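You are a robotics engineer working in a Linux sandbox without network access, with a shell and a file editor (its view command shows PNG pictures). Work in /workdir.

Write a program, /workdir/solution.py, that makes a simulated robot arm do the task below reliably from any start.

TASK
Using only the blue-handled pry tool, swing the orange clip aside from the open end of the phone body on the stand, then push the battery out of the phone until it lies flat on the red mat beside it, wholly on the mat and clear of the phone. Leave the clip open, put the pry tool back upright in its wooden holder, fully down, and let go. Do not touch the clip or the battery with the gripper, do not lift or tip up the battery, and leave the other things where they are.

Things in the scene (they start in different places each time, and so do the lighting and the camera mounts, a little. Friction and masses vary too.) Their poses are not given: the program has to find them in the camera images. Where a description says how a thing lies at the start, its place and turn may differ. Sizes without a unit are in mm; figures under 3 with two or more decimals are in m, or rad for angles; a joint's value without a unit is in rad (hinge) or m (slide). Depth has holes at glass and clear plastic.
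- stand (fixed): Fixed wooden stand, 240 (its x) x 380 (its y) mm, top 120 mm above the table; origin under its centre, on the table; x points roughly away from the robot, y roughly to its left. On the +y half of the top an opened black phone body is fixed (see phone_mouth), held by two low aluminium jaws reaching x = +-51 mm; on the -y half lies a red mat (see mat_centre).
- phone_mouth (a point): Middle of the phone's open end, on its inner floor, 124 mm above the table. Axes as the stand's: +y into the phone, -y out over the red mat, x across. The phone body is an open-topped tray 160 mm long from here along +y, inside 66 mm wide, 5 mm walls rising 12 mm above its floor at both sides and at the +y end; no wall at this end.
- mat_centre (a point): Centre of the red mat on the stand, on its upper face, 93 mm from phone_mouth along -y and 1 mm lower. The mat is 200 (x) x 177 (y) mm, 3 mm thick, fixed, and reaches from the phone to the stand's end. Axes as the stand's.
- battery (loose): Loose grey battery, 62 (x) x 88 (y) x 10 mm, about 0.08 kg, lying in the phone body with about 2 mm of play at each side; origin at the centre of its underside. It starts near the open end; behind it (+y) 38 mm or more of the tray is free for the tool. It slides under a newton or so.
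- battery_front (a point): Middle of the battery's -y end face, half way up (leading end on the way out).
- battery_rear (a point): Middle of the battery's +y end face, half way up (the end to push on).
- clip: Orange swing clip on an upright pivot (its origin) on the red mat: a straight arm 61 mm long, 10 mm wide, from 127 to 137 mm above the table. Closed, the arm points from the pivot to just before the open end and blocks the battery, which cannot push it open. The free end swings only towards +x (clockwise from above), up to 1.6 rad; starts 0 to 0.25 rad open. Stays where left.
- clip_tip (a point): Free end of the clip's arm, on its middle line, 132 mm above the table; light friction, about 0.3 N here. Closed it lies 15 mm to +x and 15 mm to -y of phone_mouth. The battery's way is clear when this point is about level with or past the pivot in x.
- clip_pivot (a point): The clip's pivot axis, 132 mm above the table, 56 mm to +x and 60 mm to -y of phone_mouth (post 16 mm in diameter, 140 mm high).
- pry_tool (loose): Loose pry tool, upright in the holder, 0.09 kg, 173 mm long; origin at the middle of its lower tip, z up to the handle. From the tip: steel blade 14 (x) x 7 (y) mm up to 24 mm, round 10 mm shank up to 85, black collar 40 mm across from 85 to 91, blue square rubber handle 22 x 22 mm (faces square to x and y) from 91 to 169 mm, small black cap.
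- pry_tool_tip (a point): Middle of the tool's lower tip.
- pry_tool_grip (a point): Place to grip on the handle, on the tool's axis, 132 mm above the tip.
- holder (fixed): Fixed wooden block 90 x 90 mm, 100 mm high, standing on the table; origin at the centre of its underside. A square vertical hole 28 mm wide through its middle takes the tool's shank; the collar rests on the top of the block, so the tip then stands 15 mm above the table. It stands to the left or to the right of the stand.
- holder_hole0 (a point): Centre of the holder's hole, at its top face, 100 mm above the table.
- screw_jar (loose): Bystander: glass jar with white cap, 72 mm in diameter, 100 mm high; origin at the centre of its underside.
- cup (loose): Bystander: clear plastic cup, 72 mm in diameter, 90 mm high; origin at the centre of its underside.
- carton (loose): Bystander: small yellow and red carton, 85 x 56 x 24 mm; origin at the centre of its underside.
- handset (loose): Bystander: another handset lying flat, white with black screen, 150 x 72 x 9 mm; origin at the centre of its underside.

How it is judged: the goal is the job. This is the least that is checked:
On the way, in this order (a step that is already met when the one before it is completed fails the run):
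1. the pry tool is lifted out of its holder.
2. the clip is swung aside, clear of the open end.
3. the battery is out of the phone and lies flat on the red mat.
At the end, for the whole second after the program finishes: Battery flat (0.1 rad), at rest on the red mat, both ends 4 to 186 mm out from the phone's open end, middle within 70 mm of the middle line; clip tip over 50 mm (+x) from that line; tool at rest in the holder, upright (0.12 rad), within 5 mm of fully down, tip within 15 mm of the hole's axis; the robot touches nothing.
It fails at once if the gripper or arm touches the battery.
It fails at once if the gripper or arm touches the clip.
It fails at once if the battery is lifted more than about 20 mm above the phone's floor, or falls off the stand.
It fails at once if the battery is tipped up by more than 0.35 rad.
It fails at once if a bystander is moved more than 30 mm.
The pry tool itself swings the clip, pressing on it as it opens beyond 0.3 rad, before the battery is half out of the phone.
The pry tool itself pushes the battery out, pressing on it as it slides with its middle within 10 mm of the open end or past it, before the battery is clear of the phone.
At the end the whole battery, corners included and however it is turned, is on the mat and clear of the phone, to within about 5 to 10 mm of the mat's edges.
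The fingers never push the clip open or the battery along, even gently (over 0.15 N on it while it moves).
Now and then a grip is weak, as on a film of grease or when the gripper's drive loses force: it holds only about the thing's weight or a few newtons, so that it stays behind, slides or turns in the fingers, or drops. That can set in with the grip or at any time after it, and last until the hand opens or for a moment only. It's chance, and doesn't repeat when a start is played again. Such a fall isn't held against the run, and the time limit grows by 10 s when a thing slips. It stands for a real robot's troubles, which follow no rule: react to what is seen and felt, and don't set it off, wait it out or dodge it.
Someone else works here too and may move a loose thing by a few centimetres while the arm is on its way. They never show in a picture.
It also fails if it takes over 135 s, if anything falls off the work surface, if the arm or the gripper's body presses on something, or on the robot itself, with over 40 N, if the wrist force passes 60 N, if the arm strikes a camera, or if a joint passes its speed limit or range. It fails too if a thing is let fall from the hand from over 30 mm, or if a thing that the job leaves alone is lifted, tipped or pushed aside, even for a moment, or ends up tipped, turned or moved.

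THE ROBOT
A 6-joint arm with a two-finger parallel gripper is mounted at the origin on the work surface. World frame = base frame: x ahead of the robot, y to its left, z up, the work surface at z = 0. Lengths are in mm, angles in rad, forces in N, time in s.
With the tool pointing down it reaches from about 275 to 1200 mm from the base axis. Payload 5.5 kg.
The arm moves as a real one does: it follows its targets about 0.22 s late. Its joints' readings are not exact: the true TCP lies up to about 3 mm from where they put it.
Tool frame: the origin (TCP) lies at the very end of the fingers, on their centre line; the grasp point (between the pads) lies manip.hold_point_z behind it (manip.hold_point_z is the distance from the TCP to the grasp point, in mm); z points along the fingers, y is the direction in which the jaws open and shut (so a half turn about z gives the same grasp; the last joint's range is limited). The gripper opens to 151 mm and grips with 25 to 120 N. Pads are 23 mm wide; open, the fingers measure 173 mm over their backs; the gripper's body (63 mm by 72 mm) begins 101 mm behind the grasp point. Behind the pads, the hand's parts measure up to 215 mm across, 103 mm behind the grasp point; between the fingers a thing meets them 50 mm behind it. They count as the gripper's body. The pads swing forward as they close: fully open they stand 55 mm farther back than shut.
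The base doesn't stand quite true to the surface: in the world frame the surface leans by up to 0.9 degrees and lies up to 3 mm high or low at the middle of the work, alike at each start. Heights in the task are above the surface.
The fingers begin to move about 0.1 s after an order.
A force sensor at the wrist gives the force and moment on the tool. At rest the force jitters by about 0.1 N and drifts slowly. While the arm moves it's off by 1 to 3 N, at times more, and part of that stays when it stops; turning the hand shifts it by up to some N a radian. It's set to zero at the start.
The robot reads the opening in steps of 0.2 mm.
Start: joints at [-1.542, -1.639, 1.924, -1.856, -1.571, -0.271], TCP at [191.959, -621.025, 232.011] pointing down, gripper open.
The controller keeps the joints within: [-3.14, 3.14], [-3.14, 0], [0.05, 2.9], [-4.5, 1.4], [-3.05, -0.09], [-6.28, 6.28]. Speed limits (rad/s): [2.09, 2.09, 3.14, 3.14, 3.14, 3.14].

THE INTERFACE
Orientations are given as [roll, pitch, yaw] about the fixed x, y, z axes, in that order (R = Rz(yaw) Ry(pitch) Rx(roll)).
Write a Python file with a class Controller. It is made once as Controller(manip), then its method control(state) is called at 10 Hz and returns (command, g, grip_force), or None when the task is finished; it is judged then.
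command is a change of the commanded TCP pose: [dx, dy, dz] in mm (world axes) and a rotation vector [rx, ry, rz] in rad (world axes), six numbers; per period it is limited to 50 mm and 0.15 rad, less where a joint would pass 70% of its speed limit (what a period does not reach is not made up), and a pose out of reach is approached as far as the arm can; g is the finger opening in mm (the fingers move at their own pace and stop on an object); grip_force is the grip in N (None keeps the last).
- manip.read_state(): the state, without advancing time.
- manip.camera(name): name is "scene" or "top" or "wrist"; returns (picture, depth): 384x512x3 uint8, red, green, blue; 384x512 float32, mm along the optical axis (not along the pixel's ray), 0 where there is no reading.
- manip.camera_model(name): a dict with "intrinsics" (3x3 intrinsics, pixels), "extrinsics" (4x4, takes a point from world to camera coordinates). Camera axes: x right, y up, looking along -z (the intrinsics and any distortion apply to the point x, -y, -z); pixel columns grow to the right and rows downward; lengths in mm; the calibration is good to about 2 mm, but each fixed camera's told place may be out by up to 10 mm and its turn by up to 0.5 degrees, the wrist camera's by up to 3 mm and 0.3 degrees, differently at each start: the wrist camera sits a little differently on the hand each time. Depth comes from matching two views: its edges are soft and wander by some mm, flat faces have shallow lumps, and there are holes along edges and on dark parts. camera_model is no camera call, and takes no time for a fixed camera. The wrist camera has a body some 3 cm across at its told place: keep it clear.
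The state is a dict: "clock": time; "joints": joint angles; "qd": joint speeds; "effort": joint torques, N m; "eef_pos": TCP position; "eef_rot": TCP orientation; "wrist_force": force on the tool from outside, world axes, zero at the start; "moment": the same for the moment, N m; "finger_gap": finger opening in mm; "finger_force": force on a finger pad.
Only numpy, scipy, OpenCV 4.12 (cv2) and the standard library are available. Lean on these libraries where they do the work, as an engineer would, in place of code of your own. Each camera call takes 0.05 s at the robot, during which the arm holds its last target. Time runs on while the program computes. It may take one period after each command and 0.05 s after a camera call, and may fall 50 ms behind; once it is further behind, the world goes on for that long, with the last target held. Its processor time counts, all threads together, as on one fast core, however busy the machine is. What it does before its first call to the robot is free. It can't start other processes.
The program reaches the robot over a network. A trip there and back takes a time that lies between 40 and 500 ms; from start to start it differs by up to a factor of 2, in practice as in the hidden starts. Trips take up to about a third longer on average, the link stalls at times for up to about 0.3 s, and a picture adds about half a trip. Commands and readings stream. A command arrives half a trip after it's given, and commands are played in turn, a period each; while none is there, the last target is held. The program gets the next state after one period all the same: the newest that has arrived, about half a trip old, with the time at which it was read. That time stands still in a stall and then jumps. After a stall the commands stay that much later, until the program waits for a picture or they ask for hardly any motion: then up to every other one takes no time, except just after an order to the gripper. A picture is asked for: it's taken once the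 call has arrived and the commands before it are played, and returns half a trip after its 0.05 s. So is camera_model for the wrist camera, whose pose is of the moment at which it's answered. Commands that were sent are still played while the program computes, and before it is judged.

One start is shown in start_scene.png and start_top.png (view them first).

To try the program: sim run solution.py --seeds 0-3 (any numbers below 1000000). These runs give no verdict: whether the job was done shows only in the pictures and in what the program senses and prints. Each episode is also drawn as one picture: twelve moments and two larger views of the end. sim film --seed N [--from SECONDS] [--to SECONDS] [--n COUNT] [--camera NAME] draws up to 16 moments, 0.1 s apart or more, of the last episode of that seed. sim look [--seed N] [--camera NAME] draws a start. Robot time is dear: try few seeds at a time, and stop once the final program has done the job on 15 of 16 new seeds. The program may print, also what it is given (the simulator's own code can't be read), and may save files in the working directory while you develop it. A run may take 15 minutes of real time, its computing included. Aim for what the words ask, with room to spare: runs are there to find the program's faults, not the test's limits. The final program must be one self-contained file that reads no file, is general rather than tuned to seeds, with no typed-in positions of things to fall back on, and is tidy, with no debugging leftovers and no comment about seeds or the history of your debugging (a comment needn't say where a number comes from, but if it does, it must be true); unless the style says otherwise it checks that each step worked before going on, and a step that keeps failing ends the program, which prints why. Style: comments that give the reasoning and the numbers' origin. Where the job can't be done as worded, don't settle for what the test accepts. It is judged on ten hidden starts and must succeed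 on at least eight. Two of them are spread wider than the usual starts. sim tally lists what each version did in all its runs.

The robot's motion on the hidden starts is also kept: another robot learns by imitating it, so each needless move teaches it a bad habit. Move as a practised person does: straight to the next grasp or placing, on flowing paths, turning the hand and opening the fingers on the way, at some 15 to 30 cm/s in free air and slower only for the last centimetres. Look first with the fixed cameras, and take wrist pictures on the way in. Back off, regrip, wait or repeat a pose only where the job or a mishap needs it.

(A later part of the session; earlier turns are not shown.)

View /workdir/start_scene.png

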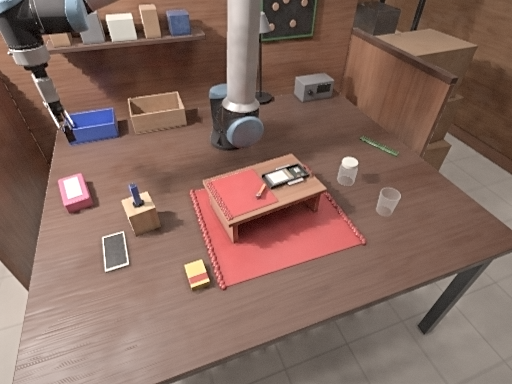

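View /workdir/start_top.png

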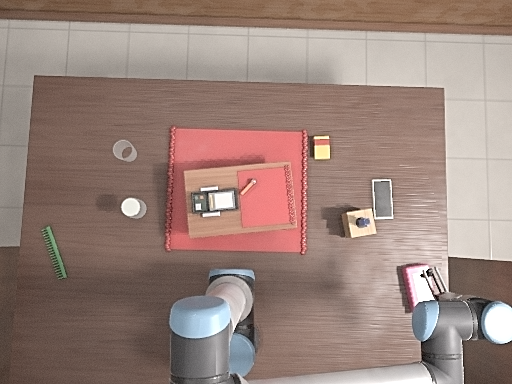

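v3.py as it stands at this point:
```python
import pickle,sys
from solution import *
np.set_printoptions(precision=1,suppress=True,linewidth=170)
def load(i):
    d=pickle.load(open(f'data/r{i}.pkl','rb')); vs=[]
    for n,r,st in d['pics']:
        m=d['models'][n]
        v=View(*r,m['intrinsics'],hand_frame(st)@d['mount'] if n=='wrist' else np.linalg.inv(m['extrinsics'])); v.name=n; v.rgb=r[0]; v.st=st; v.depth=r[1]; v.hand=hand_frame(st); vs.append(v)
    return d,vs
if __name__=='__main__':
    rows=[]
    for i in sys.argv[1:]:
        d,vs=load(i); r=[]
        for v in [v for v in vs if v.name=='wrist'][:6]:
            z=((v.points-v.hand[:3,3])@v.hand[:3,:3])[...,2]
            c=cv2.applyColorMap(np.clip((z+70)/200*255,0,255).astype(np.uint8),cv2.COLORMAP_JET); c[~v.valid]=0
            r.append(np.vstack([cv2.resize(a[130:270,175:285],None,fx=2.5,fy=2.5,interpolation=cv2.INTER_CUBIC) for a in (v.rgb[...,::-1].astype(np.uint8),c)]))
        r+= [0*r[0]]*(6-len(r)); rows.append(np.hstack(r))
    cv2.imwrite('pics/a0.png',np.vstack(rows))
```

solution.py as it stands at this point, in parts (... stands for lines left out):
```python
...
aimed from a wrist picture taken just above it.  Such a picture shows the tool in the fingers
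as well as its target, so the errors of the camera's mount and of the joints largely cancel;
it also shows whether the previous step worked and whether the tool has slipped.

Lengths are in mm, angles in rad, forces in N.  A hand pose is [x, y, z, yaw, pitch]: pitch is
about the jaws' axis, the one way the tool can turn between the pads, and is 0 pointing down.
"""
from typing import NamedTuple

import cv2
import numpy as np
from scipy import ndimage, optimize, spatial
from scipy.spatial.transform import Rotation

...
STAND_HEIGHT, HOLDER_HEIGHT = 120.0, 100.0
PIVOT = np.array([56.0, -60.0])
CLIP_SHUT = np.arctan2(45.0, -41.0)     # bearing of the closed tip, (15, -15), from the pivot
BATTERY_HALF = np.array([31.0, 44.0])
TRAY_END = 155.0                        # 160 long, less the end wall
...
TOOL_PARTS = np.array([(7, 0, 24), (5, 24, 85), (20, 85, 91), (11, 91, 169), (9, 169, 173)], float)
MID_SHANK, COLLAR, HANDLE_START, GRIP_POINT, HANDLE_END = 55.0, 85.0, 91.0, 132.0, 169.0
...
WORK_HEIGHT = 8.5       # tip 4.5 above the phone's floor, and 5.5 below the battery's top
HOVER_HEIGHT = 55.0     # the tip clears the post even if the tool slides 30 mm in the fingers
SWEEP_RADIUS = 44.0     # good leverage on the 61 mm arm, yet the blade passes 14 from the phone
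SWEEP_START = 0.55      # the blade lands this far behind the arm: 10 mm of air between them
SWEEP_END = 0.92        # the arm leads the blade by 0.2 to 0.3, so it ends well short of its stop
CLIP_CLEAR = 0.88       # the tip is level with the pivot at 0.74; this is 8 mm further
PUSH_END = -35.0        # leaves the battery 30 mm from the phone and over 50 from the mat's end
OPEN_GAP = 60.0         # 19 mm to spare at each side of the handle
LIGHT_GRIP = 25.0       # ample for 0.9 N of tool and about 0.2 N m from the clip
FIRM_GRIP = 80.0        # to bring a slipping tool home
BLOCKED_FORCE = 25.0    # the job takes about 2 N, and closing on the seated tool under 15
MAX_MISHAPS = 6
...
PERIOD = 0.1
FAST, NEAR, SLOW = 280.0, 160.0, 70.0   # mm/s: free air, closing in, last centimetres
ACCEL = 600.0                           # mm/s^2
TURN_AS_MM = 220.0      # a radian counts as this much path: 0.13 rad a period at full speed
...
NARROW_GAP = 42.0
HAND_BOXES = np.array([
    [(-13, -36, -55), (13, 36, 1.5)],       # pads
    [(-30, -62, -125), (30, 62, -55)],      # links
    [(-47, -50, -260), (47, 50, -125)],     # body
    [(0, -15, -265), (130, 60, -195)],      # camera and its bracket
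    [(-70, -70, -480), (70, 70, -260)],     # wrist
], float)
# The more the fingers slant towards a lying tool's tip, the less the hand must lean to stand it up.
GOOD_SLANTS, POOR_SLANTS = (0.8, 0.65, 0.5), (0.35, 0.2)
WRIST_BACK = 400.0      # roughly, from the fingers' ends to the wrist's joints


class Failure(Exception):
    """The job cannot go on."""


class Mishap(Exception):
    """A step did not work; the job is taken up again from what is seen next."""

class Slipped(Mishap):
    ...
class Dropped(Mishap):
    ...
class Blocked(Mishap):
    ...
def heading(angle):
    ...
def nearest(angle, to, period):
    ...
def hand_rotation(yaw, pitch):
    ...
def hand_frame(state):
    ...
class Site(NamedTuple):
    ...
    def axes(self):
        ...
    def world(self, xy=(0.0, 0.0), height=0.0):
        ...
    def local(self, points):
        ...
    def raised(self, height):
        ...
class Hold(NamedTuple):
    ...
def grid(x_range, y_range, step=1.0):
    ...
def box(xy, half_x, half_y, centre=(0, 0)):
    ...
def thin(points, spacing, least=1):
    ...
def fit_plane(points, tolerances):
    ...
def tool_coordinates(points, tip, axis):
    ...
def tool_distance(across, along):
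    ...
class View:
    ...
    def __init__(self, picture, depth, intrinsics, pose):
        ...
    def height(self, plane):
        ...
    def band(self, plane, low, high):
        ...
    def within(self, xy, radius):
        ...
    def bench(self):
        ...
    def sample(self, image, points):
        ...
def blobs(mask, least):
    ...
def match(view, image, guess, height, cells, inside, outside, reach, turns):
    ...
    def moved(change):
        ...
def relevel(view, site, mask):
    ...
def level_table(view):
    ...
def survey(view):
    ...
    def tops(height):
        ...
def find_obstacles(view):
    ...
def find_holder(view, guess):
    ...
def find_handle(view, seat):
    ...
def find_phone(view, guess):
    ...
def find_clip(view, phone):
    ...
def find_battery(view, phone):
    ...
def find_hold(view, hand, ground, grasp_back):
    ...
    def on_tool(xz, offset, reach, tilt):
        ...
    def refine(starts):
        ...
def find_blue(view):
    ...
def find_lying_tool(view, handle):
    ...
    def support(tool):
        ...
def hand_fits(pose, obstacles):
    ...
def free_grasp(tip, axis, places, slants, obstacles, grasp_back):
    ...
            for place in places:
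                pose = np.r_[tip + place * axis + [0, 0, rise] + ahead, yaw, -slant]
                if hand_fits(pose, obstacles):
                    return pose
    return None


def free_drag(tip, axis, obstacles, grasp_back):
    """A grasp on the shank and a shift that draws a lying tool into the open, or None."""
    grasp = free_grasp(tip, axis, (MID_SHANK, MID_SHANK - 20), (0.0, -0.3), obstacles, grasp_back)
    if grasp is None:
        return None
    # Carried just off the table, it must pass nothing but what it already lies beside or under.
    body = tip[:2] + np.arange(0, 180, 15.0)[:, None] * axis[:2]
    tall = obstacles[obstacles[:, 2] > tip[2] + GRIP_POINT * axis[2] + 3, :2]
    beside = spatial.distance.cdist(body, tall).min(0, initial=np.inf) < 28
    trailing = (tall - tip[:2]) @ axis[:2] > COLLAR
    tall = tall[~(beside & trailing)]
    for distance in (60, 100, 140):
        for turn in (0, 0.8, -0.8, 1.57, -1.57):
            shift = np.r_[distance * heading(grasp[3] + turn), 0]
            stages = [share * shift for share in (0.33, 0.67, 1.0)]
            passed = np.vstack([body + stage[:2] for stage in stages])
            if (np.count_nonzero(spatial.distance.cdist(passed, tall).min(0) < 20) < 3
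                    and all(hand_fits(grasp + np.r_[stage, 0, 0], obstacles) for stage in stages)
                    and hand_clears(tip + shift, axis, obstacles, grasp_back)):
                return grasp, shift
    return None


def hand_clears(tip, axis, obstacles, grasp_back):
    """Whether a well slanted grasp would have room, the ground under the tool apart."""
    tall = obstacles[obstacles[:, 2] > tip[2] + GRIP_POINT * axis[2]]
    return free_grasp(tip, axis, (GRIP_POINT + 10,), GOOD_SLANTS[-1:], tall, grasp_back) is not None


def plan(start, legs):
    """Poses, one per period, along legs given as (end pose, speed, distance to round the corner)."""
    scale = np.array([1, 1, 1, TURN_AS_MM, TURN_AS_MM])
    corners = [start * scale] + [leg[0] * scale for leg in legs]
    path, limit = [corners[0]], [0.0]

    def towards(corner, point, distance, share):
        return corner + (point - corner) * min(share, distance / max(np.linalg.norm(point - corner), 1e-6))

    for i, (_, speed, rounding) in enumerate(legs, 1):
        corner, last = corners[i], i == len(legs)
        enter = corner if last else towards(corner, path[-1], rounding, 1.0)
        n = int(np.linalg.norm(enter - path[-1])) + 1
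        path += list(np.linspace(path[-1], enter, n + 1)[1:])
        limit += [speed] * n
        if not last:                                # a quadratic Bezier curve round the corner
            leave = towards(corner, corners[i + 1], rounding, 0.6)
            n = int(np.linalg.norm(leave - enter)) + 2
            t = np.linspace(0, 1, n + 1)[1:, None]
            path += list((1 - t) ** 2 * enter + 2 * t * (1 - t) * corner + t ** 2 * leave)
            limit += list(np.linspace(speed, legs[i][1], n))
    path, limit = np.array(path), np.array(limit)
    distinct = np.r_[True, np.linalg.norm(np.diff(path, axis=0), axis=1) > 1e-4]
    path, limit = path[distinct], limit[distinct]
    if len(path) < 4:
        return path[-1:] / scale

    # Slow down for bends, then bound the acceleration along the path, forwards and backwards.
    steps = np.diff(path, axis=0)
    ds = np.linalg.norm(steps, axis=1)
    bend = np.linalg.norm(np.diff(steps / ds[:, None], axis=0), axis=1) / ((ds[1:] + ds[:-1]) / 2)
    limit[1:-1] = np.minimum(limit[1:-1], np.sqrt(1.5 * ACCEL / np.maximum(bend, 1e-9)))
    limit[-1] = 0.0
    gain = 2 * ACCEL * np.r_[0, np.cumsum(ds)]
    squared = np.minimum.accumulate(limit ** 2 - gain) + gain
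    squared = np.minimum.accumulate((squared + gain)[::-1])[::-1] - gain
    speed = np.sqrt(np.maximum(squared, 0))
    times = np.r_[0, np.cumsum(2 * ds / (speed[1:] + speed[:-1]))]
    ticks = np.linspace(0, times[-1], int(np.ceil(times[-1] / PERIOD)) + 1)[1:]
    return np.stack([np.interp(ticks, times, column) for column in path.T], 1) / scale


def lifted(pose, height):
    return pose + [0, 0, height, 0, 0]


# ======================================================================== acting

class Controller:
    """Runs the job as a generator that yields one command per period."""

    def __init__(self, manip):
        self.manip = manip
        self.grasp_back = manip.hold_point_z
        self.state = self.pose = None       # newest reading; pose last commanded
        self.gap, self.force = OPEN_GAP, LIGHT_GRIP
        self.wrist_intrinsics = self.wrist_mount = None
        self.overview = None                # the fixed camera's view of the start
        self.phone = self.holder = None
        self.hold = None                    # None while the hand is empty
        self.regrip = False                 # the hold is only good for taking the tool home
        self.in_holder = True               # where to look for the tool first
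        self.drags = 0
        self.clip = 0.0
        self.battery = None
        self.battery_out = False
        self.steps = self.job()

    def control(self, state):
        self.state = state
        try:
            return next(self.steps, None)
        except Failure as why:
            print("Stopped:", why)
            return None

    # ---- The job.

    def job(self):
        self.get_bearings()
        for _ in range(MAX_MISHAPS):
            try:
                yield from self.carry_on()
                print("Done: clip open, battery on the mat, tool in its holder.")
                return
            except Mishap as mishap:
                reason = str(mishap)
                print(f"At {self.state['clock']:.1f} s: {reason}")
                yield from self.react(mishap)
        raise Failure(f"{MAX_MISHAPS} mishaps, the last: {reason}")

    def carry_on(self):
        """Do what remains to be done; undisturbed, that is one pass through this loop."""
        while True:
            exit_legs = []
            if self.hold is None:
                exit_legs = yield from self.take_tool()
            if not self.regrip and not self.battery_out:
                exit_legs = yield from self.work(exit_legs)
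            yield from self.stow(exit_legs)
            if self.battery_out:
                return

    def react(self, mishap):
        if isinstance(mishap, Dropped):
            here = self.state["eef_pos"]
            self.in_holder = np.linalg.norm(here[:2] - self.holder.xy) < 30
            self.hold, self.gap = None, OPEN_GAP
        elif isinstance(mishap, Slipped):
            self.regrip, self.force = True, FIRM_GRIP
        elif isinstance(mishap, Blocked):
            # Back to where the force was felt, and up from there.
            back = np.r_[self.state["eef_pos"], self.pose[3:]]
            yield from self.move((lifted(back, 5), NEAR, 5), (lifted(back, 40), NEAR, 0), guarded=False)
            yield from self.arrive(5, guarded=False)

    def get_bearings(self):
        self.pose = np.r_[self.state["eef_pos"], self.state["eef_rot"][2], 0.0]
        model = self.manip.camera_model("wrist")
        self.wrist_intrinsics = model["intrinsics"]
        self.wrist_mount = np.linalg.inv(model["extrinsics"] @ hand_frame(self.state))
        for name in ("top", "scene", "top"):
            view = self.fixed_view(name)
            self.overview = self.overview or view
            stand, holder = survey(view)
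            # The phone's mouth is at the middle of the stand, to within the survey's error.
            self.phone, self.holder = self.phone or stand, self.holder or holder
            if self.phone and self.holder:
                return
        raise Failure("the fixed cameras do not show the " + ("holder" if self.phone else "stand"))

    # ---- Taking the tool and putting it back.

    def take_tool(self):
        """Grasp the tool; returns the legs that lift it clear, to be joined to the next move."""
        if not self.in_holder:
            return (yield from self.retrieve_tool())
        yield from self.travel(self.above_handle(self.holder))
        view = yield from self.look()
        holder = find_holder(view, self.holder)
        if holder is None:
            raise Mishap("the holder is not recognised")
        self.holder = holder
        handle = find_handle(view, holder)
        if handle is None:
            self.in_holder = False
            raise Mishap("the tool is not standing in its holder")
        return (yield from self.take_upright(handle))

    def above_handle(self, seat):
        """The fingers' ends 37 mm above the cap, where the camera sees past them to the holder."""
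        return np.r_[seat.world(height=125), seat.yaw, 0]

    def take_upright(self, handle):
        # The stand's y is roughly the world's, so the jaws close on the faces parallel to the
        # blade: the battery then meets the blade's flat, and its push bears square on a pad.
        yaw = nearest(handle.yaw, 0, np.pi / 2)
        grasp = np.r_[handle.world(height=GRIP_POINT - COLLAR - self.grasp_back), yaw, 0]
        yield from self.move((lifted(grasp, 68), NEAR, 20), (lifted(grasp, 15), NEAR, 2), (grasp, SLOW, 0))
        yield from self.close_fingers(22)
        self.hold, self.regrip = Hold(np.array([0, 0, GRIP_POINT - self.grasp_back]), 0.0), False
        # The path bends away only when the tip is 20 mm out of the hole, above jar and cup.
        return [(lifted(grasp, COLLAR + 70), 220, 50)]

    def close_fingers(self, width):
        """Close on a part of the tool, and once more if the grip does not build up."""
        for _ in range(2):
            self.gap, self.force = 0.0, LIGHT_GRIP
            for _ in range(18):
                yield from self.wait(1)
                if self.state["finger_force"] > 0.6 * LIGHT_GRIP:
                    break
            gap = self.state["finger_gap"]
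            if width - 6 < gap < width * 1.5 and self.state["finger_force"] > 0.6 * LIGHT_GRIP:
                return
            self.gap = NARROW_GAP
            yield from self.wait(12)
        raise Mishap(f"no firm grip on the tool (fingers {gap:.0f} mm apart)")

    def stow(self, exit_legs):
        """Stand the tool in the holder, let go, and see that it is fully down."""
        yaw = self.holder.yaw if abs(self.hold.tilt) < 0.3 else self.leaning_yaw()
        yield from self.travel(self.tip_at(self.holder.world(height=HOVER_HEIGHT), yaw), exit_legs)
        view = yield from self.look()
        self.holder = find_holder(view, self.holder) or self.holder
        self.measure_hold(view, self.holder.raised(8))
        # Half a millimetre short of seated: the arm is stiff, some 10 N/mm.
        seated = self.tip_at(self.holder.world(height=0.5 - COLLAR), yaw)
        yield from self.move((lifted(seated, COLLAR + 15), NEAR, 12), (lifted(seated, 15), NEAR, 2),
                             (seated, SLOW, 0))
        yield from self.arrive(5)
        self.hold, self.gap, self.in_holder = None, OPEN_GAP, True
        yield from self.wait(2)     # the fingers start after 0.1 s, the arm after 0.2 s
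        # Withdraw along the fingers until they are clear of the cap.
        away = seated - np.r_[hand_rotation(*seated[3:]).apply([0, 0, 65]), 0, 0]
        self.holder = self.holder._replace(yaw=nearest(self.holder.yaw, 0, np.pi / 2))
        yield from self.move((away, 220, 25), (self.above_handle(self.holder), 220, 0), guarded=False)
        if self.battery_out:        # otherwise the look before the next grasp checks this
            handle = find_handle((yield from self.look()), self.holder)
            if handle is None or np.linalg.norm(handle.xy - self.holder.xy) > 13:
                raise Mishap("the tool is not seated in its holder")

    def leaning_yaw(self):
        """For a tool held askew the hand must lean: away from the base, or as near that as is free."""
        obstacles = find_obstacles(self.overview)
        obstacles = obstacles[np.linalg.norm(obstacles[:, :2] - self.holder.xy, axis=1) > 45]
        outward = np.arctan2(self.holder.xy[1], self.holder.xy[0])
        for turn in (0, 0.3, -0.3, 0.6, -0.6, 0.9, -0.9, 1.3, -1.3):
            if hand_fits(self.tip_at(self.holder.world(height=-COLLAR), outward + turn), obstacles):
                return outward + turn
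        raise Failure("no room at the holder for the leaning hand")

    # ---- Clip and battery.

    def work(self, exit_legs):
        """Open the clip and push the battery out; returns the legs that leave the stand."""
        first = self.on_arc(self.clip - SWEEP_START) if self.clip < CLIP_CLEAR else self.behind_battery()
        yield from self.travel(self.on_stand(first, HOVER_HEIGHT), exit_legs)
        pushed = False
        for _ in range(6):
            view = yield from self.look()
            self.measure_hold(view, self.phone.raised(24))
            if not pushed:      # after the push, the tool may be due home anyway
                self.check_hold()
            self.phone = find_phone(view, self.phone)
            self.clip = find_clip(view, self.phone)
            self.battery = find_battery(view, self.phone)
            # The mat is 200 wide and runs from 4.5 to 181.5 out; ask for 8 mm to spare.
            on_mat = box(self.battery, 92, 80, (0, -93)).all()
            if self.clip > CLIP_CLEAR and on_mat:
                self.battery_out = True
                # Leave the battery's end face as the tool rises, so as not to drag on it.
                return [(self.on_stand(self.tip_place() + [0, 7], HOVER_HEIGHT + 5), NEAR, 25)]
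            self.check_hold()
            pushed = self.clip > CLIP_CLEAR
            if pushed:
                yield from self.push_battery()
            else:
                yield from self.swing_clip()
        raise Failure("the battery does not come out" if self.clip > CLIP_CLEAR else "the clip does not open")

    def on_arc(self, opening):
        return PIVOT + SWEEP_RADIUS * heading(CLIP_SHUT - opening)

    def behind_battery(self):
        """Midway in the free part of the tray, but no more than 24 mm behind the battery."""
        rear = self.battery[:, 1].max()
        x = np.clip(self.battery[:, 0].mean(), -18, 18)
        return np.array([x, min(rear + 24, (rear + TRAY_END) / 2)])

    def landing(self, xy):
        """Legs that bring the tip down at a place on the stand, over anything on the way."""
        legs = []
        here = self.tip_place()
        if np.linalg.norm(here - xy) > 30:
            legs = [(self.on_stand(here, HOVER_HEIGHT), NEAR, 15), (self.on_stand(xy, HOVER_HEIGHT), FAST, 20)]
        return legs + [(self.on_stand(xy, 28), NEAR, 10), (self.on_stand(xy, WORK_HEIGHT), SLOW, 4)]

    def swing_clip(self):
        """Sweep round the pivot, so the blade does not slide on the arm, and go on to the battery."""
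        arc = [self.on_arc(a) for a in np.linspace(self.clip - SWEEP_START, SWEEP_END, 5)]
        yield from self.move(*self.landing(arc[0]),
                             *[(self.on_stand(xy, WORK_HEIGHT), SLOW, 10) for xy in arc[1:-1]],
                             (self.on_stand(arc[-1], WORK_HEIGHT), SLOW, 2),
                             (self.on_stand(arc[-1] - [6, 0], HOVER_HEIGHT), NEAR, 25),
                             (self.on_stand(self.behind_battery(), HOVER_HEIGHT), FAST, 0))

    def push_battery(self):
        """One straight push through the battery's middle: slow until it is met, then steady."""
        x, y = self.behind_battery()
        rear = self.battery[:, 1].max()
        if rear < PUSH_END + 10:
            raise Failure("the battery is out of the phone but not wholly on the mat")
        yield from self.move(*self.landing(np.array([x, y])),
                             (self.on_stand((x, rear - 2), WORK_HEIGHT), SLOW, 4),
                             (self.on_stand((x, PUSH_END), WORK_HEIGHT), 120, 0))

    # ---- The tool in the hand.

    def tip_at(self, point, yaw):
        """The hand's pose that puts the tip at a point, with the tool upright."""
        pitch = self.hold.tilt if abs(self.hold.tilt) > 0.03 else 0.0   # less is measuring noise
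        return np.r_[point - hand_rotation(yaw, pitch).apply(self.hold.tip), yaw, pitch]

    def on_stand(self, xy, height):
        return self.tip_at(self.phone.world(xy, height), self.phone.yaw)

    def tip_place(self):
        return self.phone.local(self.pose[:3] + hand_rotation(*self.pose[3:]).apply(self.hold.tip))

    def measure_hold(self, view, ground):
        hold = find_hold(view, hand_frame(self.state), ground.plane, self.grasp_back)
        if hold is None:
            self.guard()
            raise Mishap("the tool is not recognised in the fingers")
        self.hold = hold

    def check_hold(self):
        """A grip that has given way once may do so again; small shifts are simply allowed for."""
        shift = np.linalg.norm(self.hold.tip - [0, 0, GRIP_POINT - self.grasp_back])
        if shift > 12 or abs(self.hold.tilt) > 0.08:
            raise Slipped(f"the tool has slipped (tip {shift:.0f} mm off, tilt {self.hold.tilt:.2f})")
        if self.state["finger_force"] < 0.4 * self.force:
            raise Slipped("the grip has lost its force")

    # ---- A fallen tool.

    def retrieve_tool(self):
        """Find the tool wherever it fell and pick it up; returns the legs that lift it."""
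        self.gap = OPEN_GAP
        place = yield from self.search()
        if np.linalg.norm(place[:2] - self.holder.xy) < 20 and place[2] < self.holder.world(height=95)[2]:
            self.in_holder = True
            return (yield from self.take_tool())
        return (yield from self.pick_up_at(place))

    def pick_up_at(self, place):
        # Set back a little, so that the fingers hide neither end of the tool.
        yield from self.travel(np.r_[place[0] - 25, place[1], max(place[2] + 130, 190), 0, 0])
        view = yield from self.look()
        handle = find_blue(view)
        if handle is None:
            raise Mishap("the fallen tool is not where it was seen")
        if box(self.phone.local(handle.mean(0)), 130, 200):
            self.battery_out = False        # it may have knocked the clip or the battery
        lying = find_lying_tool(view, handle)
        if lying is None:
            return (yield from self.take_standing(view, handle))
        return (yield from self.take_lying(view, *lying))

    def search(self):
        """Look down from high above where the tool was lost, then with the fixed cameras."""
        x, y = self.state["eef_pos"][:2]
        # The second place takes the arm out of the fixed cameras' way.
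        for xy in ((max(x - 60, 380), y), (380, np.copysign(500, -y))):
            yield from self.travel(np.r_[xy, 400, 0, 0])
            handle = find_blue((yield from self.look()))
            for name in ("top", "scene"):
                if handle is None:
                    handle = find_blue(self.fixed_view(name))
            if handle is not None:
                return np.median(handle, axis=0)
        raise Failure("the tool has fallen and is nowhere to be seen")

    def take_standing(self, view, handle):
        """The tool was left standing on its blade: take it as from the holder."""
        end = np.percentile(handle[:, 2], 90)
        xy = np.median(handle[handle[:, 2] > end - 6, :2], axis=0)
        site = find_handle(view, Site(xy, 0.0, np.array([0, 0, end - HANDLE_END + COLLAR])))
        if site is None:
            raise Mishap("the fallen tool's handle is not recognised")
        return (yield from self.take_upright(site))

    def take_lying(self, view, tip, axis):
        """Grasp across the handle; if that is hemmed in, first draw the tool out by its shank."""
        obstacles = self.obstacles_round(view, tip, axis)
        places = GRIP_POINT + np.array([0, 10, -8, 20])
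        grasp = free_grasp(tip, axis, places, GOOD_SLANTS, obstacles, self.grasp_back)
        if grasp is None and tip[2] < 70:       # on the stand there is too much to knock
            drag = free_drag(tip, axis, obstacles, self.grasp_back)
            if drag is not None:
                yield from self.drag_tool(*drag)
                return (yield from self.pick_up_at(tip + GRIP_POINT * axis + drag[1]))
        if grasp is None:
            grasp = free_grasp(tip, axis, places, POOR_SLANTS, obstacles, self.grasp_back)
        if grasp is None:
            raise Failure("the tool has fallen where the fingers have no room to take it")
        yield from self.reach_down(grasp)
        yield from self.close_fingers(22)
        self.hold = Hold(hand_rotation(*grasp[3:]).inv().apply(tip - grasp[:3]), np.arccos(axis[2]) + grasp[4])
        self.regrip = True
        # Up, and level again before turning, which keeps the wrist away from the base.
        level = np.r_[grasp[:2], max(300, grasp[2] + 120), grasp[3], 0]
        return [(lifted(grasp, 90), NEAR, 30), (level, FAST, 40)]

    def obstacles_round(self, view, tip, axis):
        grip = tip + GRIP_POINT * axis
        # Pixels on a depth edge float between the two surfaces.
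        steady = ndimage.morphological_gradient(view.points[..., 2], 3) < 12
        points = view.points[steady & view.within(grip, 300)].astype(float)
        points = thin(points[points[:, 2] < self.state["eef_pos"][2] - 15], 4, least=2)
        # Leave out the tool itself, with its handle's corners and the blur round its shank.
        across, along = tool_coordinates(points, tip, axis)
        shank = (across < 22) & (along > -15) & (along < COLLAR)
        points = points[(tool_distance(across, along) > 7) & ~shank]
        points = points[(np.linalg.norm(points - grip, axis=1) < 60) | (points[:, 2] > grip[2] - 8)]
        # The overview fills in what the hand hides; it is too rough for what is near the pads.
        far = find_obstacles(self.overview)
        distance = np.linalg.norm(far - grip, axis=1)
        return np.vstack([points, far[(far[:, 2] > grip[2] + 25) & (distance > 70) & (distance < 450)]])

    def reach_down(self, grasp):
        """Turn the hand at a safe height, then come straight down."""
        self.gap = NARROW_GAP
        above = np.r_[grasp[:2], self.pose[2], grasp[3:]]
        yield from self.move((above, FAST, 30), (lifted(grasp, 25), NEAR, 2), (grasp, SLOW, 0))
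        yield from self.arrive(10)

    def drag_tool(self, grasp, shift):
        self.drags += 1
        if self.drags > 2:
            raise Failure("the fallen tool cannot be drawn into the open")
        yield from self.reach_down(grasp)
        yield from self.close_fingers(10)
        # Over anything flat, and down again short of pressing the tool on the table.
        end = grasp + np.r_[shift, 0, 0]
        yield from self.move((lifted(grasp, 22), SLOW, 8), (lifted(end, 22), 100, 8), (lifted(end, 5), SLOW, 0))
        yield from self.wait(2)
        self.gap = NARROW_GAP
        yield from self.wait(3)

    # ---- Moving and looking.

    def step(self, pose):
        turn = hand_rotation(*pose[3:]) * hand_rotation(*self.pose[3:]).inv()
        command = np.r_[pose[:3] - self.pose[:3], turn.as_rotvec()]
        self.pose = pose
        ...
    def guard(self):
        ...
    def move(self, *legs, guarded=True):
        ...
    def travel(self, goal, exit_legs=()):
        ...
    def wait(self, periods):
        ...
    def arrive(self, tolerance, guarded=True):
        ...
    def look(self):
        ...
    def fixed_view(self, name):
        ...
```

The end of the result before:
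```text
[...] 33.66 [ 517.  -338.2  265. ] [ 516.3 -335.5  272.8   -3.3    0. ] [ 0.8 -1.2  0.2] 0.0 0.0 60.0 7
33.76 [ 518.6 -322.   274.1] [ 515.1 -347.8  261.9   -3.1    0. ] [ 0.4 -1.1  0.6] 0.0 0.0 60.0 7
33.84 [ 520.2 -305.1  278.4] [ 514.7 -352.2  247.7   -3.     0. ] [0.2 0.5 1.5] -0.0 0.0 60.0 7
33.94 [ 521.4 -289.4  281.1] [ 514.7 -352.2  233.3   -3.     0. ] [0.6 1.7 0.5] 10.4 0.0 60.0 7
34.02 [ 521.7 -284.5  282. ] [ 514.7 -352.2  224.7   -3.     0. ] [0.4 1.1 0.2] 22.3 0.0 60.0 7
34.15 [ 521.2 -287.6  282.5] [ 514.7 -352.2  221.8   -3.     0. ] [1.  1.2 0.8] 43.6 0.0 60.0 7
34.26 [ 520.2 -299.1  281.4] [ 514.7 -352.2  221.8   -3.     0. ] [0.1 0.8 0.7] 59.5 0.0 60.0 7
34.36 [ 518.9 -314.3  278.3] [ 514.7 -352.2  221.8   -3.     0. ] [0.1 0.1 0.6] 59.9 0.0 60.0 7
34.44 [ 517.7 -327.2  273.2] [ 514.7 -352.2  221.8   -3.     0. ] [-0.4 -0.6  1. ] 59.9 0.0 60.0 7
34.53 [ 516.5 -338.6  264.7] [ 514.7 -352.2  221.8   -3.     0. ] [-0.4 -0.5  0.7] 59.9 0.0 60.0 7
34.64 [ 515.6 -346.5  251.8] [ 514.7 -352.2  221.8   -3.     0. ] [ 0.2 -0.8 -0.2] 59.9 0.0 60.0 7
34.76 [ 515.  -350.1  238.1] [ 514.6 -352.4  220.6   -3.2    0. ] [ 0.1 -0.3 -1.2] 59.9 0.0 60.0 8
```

```bash
cd /workdir; cat > t9.py <<'E'
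from v3 import *
import time
class M: hold_point_z=18
for i,k in [tuple(map(int,a.split(':'))) for a in sys.argv[1:]]:
    d,vs=load(i); v=vs[k]; h=find_blue(v); tip,axis=find_lying_tool(v,h); print(i,len(h),tip,axis*100)
    c=Controller(M); c.state=v.st; c.overview=vs[0]
    t=time.time(); ob=c.obstacles_round(v,tip,axis); print(len(ob),free_grasp(tip,axis,(132,142,124,152),GOOD_SLANTS,ob,18),time.time()-t)
    print('shank',free_grasp(tip,axis,(55,35),(0,-.3),ob,18))
    print(free_drag(tip,axis,ob,18),time.time()-t)
im=np.zeros((800,800,3),np.uint8); px=lambda p:(int(400-(p[1]-tip[1])*1.3),int(400-(p[0]-tip[0])*1.3))
for p in ob[np.argsort(ob[:,2])]:
    cv2.circle(im,px(p),2,cv2.applyColorMap(np.uint8([[np.clip(p[2]*2,0,255)]]),cv2.COLORMAP_JET)[0,0].tolist(),-1)
cv2.line(im,px(tip),px(tip+173*axis),(255,255,255),2)
cv2.imwrite('pics/a0.png',np.hstack([im,cv2.resize(v.rgb[...,::-1],(1066,800))]))
E
python3 t9.py 92129:3; python3 - <<'E'
from v3 import *
d,vs=load(88461)
for st,p,g,n in d['log']:
    if 34.6<st['clock']<39.5: print(round(st['clock'],2),st['eef_pos'],p*[1,1,1,10,10],st['wrist_force'],round(st['finger_gap'],1),round(st['finger_force'],1),g,n)
E
```

View /workdir/pics/a0.png

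```text
92129 912 [ 557.3 -338.1   23.7] [13.3 98.9 -6.9]
9064 None 0.04303622245788574
shank [ 564.6 -283.7    6.9   -1.7   -0. ]
None 0.05810213088989258
34.64 [ 515.6 -346.5  251.8] [ 514.7 -352.2  221.8   -3.     0. ] [ 0.2 -0.8 -0.2] 59.9 0.0 60.0 7
34.76 [ 515.  -350.1  238.1] [ 514.6 -352.4  220.6   -3.2    0. ] [ 0.1 -0.3 -1.2] 59.9 0.0 60.0 8
35.67 [ 514.7 -352.2  221.8] [ 514.5 -353.   217.2   -3.5    0. ] [ 0.3 -0.1  0.1] 59.9 0.0 60.0 8
35.75 [ 514.7 -352.2  221.8] [ 514.2 -354.   211.5   -4.1    0. ] [ 0.3 -0.1  0. ] 59.9 0.0 60.0 8
35.86 [ 514.7 -352.2  221.8] [ 513.9 -355.   205.3   -4.8    0. ] [ 0.3 -0.  -0. ] 59.9 0.0 60.0 8
35.93 [ 514.7 -352.3  221.8] [ 513.7 -356.1  198.8   -5.5    0. ] [ 0.3 -0.1  0.1] 59.9 0.0 60.0 8
36.08 [ 514.7 -352.2  221.8] [ 513.5 -356.8  187.8   -6.     0. ] [ 0.3 -0.1 -0. ] 59.9 0.0 60.0 8
36.14 [ 514.7 -352.3  221.8] [ 513.4 -357.   172.4   -6.1    0. ] [ 0.4 -0.2  0.2] 59.9 0.0 60.0 8
36.27 [ 514.7 -352.4  221. ] [ 513.4 -357.   156.5   -6.1    0. ] [-0.   0.   0.5] 59.9 0.0 60.0 8
36.38 [ 514.6 -352.8  218.9] [ 513.4 -357.   143.1   -6.1    0. ] [0.5 0.1 0.5] 59.9 0.0 60.0 8
36.47 [ 514.5 -353.4  215.6] [ 513.4 -357.   135.2   -6.1    0. ] [ 0.8 -0.2  0.1] 59.9 0.0 60.0 8
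36.55 [ 514.3 -354.   211.6] [ 513.4 -357.   128.3   -6.1    0. ] [ 0.7 -0.6 -0.2] 59.9 0.0 60.0 8
36.67 [ 514.  -355.1  205.2] [ 513.4 -357.   125.3   -6.1    0. ] [0.4 0.3 0.4] 59.9 0.0 60.0 8
36.76 [ 513.9 -355.9  198.7] [ 513.4 -357.   125.3   -6.1    0. ] [ 0.1 -0.1  0.8] 59.9 0.0 0.0 8
36.88 [ 513.8 -356.7  186.4] [ 513.4 -357.   125.3   -6.1    0. ] [ 0.6  0.1 -0.6] 59.9 0.0 0.0 8
36.98 [ 513.7 -357.1  173. ] [ 513.4 -357.   125.3   -6.1    0. ] [-0.3  0.9 -0.1] 59.9 0.0 0.0 8
37.08 [ 513.6 -357.2  159.2] [ 513.4 -357.   125.3   -6.1    0. ] [-0.6 -0.6 -0.1] 59.9 0.0 0.0 8
37.17 [ 513.5 -357.2  147.6] [ 513.4 -357.   125.3   -6.1    0. ] [ 0.2 -0.  -0.1] 59.9 0.0 0.0 8
37.27 [ 513.4 -357.1  138.3] [ 513.4 -357.   125.3   -6.1    0. ] [ 0.2  0.1 -0.1] 59.9 0.0 0.0 8
37.38 [ 513.4 -357.   131.7] [ 513.4 -357.   125.3   -6.1    0. ] [-0.1 -0.2 -0.8] 59.9 0.0 0.0 8
37.48 [ 513.3 -357.   128.1] [ 513.4 -357.   125.3   -6.1    0. ] [ 0.1 -0.3 -0.6] 45.7 0.0 0.0 8
37.58 [ 513.3 -357.   126.4] [ 513.4 -357.   125.3   -6.1    0. ] [0.1 0.1 0. ] 28.4 0.0 0.0 8
37.67 [ 513.6 -357.3  126.2] [ 513.4 -357.   128.3   -6.1    0. ] [-0.5  0.4  6.8] 21.3 25.3 0.0 8
37.77 [ 513.7 -357.4  126.1] [ 513.4 -357.   137.1   -6.1    0. ] [-0.9  1.1  8.6] 21.3 25.5 0.0 8
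37.88 [ 513.8 -357.5  126.1] [ 513.4 -357.   151.8   -6.1    0. ] [-1.2  1.2  9.4] 21.3 25.6 0.0 8
37.97 [ 513.8 -357.5  126.1] [ 513.4 -357.   172.2   -6.1    0. ] [-1.2  1.3  9.7] 21.3 25.6 0.0 8
38.03 [ 513.8 -357.5  126.1] [ 513.4 -357.   194.    -6.1    0. ] [-1.2  1.4  9.8] 21.3 25.7 0.0 8
38.16 [ 513.8 -357.5  126.1] [ 513.4 -357.   215.8   -6.1    0. ] [-1.3  1.3  9.9] 21.3 25.7 0.0 8
38.25 [ 513.8 -357.5  126.1] [ 513.4 -356.8  237.6   -6.1    0. ] [-1.1  1.3  9.4] 21.3 25.7 0.0 8
38.36 [ 513.5 -357.2  126.5] [ 513.9 -351.8  258.4   -6.     0. ] [ 0.   0.  -1.9] 21.3 24.7 0.0 8
38.48 [ 513.2 -356.9  130.3] [ 514.9 -341.   272.3   -5.8    0. ] [ 0.1 -0.  -1.7] 21.3 24.7 0.0 8
38.58 [ 513.2 -356.9  138.7] [ 516.6 -323.6  280.1   -5.5    0. ] [ 0.1 -0.1 -2.4] 21.3 24.7 0.0 8
38.67 [ 513.3 -357.   151. ] [ 518.9 -299.6  281.9   -5.     0. ] [-0.5 -0.  -1.9] 21.3 24.7 0.0 8
38.77 [ 513.5 -357.2  169.9] [ 521.4 -274.   282.6   -4.6    0. ] [ 0.5 -0.5  0. ] 21.3 24.8 0.0 8
38.86 [ 513.7 -357.4  186.5] [ 523.9 -248.4  283.3   -4.1    0. ] [ 0.4 -0.3 -1.3] 21.7 9.4 0.0 8
38.97 [ 513.8 -357.3  209.1] [ 526.4 -222.8  284.    -3.6    0. ] [ 0.7 -0.5 -1. ] 21.1 31.9 0.0 8
39.07 [ 514.  -355.8  230.2] [ 528.8 -197.1  284.7   -3.2    0. ] [ 0.5 -0.  -0.9] 21.1 32.0 0.0 8
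39.17 [ 514.7 -350.2  250.7] [ 531.3 -171.5  285.4   -2.7    0. ] [-0.7 -0.5  0.3] 21.1 32.0 0.0 8
39.27 [ 515.7 -339.6  265. ] [ 533.8 -145.9  286.1   -2.2    0. ] [ 0.3 -1.6  0.6] 21.1 32.0 0.0 8
39.37 [ 517.2 -324.7  273.4] [ 536.1 -121.6  286.7   -1.8    0. ] [-0.   0.1 -1.2] 21.1 32.0 0.0 8
39.37 [ 517.2 -324.7  273.4] [ 538.  -102.6  287.3   -1.4    0. ] [-0.   0.1 -1.2] 21.1 32.0 0.0 8
```

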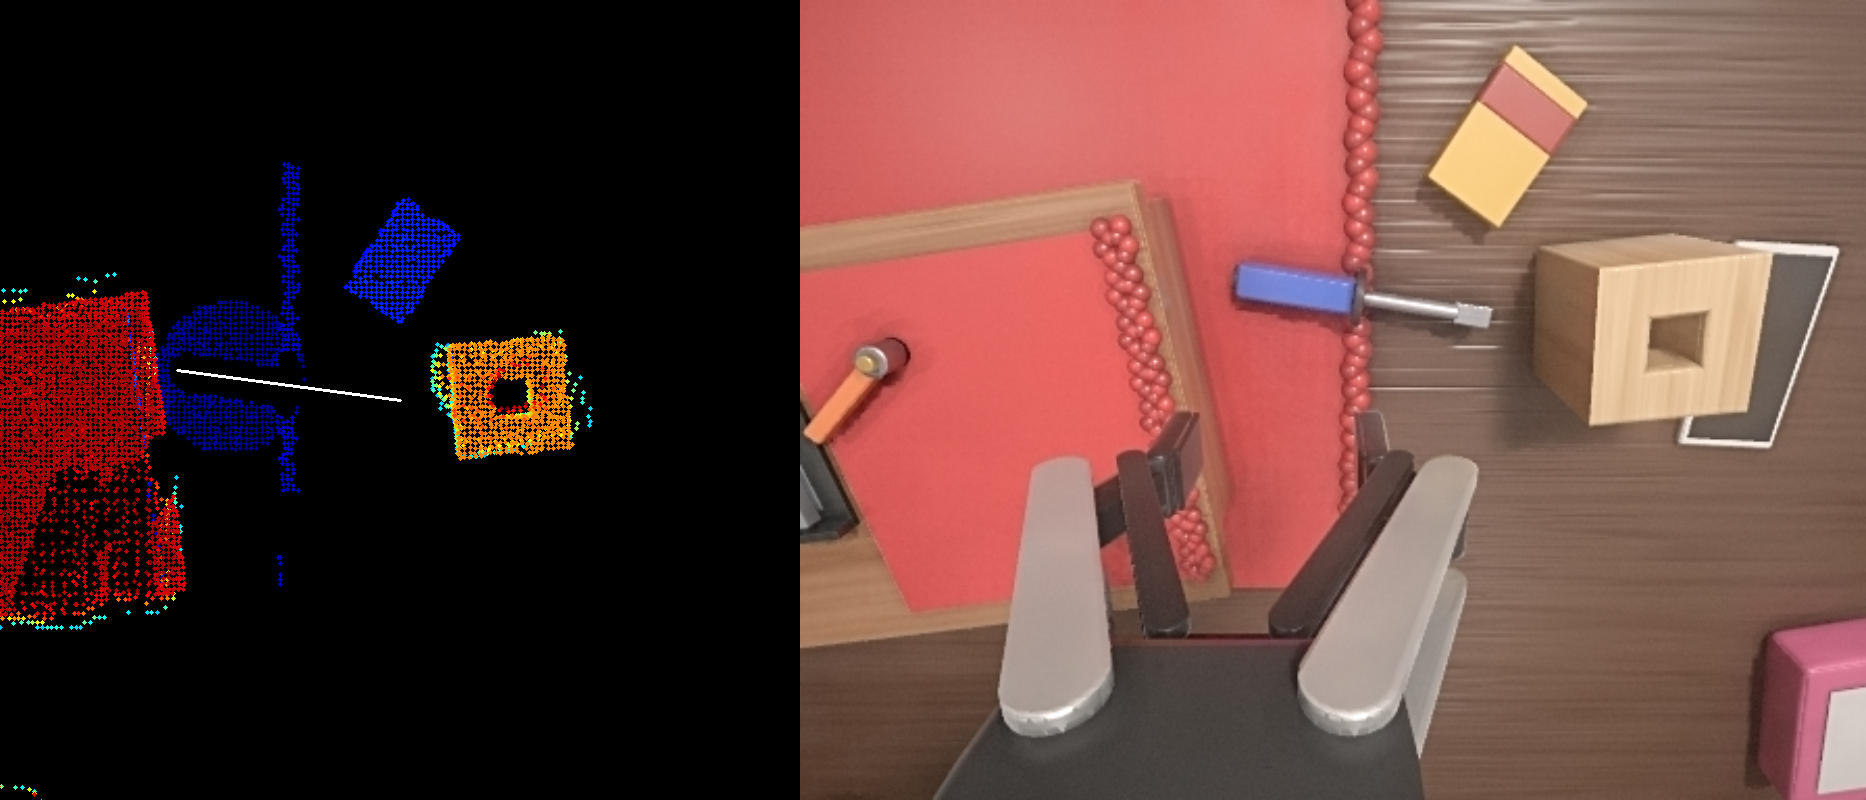

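```bash
cd /workdir; python3 - <<'E'
s=open('solution.py').read()
def rep(a,b):
    global s
    assert s.count(a)==1,a
    s=s.replace(a,b)
def between(a,b,new):
    global s
    i=s.index(a); j=s.index(b,i); s=s[:i]+new+s[j:]
rep("GOOD_SLANTS, POOR_SLANTS = (0.8, 0.65, 0.5), (0.35, 0.2)\n","""SLANTS = (0.8, 0.65, 0.5)
HANDLE_PLACES = GRIP_POINT + np.array([0, 10, -8, 20])
# On a table the tool rests on its collar (radius 20) and its handle's end (11), 78 apart.
REST_SLOPE, REST_TIP_HEIGHT = 9 / 78, 20 + 91 * 9 / 78
""")
between("def free_drag(","def plan(start",'''def free_pull(grasp, tip, axis, obstacles):
    """The shortest level shift after which a lying tool can be lifted straight up, or None."""
    body = tip[:2] + np.arange(0, 180, 12.0)[:, None] * axis[:2]
    _, along = tool_coordinates(obstacles, tip, axis)
    above = obstacles[obstacles[:, 2] > tip[2] + np.clip(along, 0, HANDLE_END) * axis[2] + 18, :2]

    def touched(shift):
        return spatial.distance.cdist(body + shift[:2], above).min(0, initial=np.inf) < 22

    overhang = touched(np.zeros(3))
    for distance in (0, 30, 60, 100):
        for turn in (0, 0.8, -0.8, 1.57, -1.57):
            shift = np.r_[distance * heading(grasp[3] + turn), 0]
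            stages = (shift / 3, shift * 2 / 3, shift)
            if (touched(shift).sum() < 3 and all((touched(s) & ~overhang).sum() < 3 for s in stages)
                    and all(hand_fits(grasp + np.r_[s, 0, 0], obstacles) for s in stages)):
                return shift
    return None


def free_places(view, near, yaw):
    """Ways (tip, axis) in which the tool could lie on bare table in this view, nearest first."""
    ground = cv2.medianBlur(np.ascontiguousarray(view.points[..., 2]), 3) + 1000    # 0 is out of view
    footprint = grid((-140, 55), (-30, 30), 15).reshape(-1, 2)      # round the grip point
    options = [(np.hypot(*shift) + 60 * abs(spin), shift, spin)
               for shift in grid((-280, 280), (-280, 280), 40).reshape(-1, 2)
               for spin in np.arange(-3, 5) * np.pi / 4]
    for _, shift, spin in sorted(options, key=lambda option: option[0]):
        site = Site(near[:2] + shift, yaw + spin + np.pi, np.zeros(3))
        if not 380 < np.linalg.norm(site.xy) < 850:
            continue
        heights = view.sample(ground, site.world(footprint)) - 1000
        if np.ptp(heights) < 6 and abs(heights.mean()) < 15:        # the lowest bystander is 9 high
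            axis = np.r_[heading(site.yaw), -REST_SLOPE] / np.hypot(1, REST_SLOPE)
            yield site.world((-GRIP_POINT, 0), heights.mean() + REST_TIP_HEIGHT), axis


''')
between("    def take_lying(","        yield from self.reach_down(grasp)\n        yield from self.close_fingers(22)",'''    def take_lying(self, view, tip, axis):
        """Take the handle at a slant; if there is no room for that, first move the tool into the open."""
        obstacles = self.obstacles_round(view, tip, axis)
        grasp = free_grasp(tip, axis, HANDLE_PLACES, SLANTS, obstacles, self.grasp_back)
        if grasp is None:
            place = yield from self.move_into_open(view, tip, axis, obstacles)
            return (yield from self.pick_up_at(place))
''')
rep("(points[:, 2] > grip[2] - 8)]","(points[:, 2] > 15)]")
rep("far[(far[:, 2] > grip[2] + 25) & (distance > 70) & (distance < 450)]","far[(distance > 70) & (distance < 600)]")
between("    def drag_tool(","    # ---- Moving and looking.",'''    def move_into_open(self, view, tip, axis, obstacles):
        """Lift a hemmed-in tool, by handle or shank, and lay it on clear table; returns where."""
        self.times_moved += 1
        for places, width in ((HANDLE_PLACES, 22), ((MID_SHANK, MID_SHANK - 20), 10)):
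            grasp = free_grasp(tip, axis, places, (0.0, 0.25, -0.3), obstacles, self.grasp_back)
            pull = None if grasp is None else free_pull(grasp, tip, axis, obstacles)
            if pull is not None:
                break
        if pull is None or self.times_moved > 2:
            raise Failure("the tool has fallen where the fingers have no room to take it")
        tip_in_hand = hand_rotation(*grasp[3:]).inv().apply(tip - grasp[:3])
        for new_tip, new_axis in itertools.islice(free_places(view, tip + GRIP_POINT * axis, grasp[3]), 120):
            yaw = nearest(np.arctan2(-new_axis[1], -new_axis[0]), grasp[3], 2 * np.pi)
            pitch = grasp[4] + np.arccos(axis[2]) - np.arccos(new_axis[2])
            # Let go 5 mm up, short of pressing the tool on the table.
            release = lifted(np.r_[new_tip - hand_rotation(yaw, pitch).apply(tip_in_hand), yaw, pitch], 5)
            if hand_fits(release, obstacles) and free_grasp(
                    new_tip + [0, 0, 8], new_axis, HANDLE_PLACES[:1], SLANTS[:1], obstacles, self.grasp_back) is not None:
                break
        else:
            raise Failure("no clear table in view to lay the fallen tool on")

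        yield from self.reach_down(grasp)
        yield from self.close_fingers(width)
        self.force = FIRM_GRIP      # held by the shank, its weight is on a 6 cm lever
        out = grasp + np.r_[pull, 0, 0]
        high = STAND_HEIGHT + 100
        yield from self.move((lifted(grasp, 15), SLOW, 6), (lifted(out, 22), 100, 8),
                             (lifted(out, high - out[2]), FAST, 40), (lifted(release, high - release[2]), FAST, 40),
                             (lifted(release, 25), NEAR, 2), (release, SLOW, 0))
        yield from self.arrive(5)
        self.gap = OPEN_GAP
        yield from self.wait(3)
        return new_tip + GRIP_POINT * new_axis

''')
rep("self.drags = 0","self.times_moved = 0                # how often a fallen tool was moved into the open")
rep("from typing import","import itertools\nfrom typing import")
rep("        yield from self.travel(self.tip_at(self.holder.world(height=HOVER_HEIGHT), yaw), exit_legs)",
"""        # A hand that leans far has to come lower to get the holder into its picture.
        hover = HOVER_HEIGHT if abs(self.hold.tilt) < 0.6 else 28
        yield from self.travel(self.tip_at(self.holder.world(height=hover), yaw), exit_legs)""")
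rep("< 1100:  ","< 1150:  ")
rep('''"""A free grasp across''','') if '"""A free grasp across' in s else None
open('solution.py','w').write(s)
E
cat > t9.py <<'E'
from v3 import *
import time
class M: hold_point_z=18
class C(Controller):
    def reach_down(s,g): print(' grasp',g*[1,1,1,10,10]); yield 0
    def close_fingers(s,w): print(' w',w); yield 0
    def move(s,*l,**k): print(' pull',l[1][0]-l[0][0],'release',l[-1][0]*[1,1,1,10,10]); yield 0
    def arrive(s,t): yield 0
    def wait(s,t): yield 0
for i,k in [tuple(map(int,a.split(':'))) for a in sys.argv[1:]]:
    d,vs=load(i); v=vs[k]; h=find_blue(v); tip,axis=find_lying_tool(v,h); print(i,len(h),tip,axis*100)
    c=C(M); c.state=v.st; c.overview=vs[0]
    t=time.time(); ob=c.obstacles_round(v,tip,axis); print(len(ob),free_grasp(tip,axis,HANDLE_PLACES,SLANTS,ob,18),time.time()-t)
    try: list(c.move_into_open(v,tip,axis,ob))
    except Failure as e: print(e)
    print(time.time()-t)
E
python3 t9.py 92129:3 5132:3 81487:3 88461:4 49472:4 13587:7
```

```text
92129 912 [ 557.3 -338.1   23.7] [13.3 98.9 -6.9]
9549 None 0.04416537284851074
 grasp [ 574.8 -207.6    7.6  -17.    -0. ]
 w 22
 pull [-24.1 -17.9   7.    0.    0. ] release [694.6  -8.8  16.  -17.   -0.5]
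0.0787360668182373
5132 710 [469.3 315.2  41. ] [ -1.3 -99.1 -13.2]
8391 None 0.04214358329772949
 grasp [467.5 186.9  12.4  15.6   3. ]
 w 22
 pull [ 0.4 30.   7.   0.   0. ] release [507.5 347.6  12.2  15.6   3.2]
0.0690913200378418
81487 938 [415.5 286.2  37.7] [ 17.3 -97.6 -13.4]
8037 None 0.041660308837890625
 grasp [425.  232.5  17.3  17.5  -0. ]
 w 10
 pull [0. 0. 7. 0. 0.] release [384.9 113.3  19.5  17.5   0.2]
0.06655740737915039
88461 1271 [ 441.9 -101.3  134. ] [68.6 72.2  9.1]
10004 [523.5 -15.3 144.5  -2.3  -0.8] 0.03424525260925293
 grasp [546.1   8.5 137.9 -23.3  -0. ]
 w 22
 pull [0. 0. 7. 0. 0.] release [ 269.3 -285.5    4.9  -31.2   -2.1]
0.09608125686645508
49472 1118 [ 518.6 -173.6  153.8] [ 23.5  96.5 -11.4]
10700 [544.7 -66.4 135.1  -1.8  -0.8] 0.03364706039428711
 grasp [547.8 -53.9 135.6 -18.1  -0. ]
 w 22
 pull [0. 0. 7. 0. 0.] release [ 347.6 -334.7   16.   -18.1   -0. ]
0.08658504486083984
13587 1088 [ 517.2 -180.2  128.5] [-51.7 -84.5 -13.6]
7853 [ 455.7 -280.8  103.     1.    -0.8] 0.033090829849243164
 grasp [ 449.  -291.8   97.6   10.2   -0. ]
 w 22
 pull [0. 0. 7. 0. 0.] release [ 528.8 -411.2    0.2   18.1    0.2]
0.05269432067871094
```

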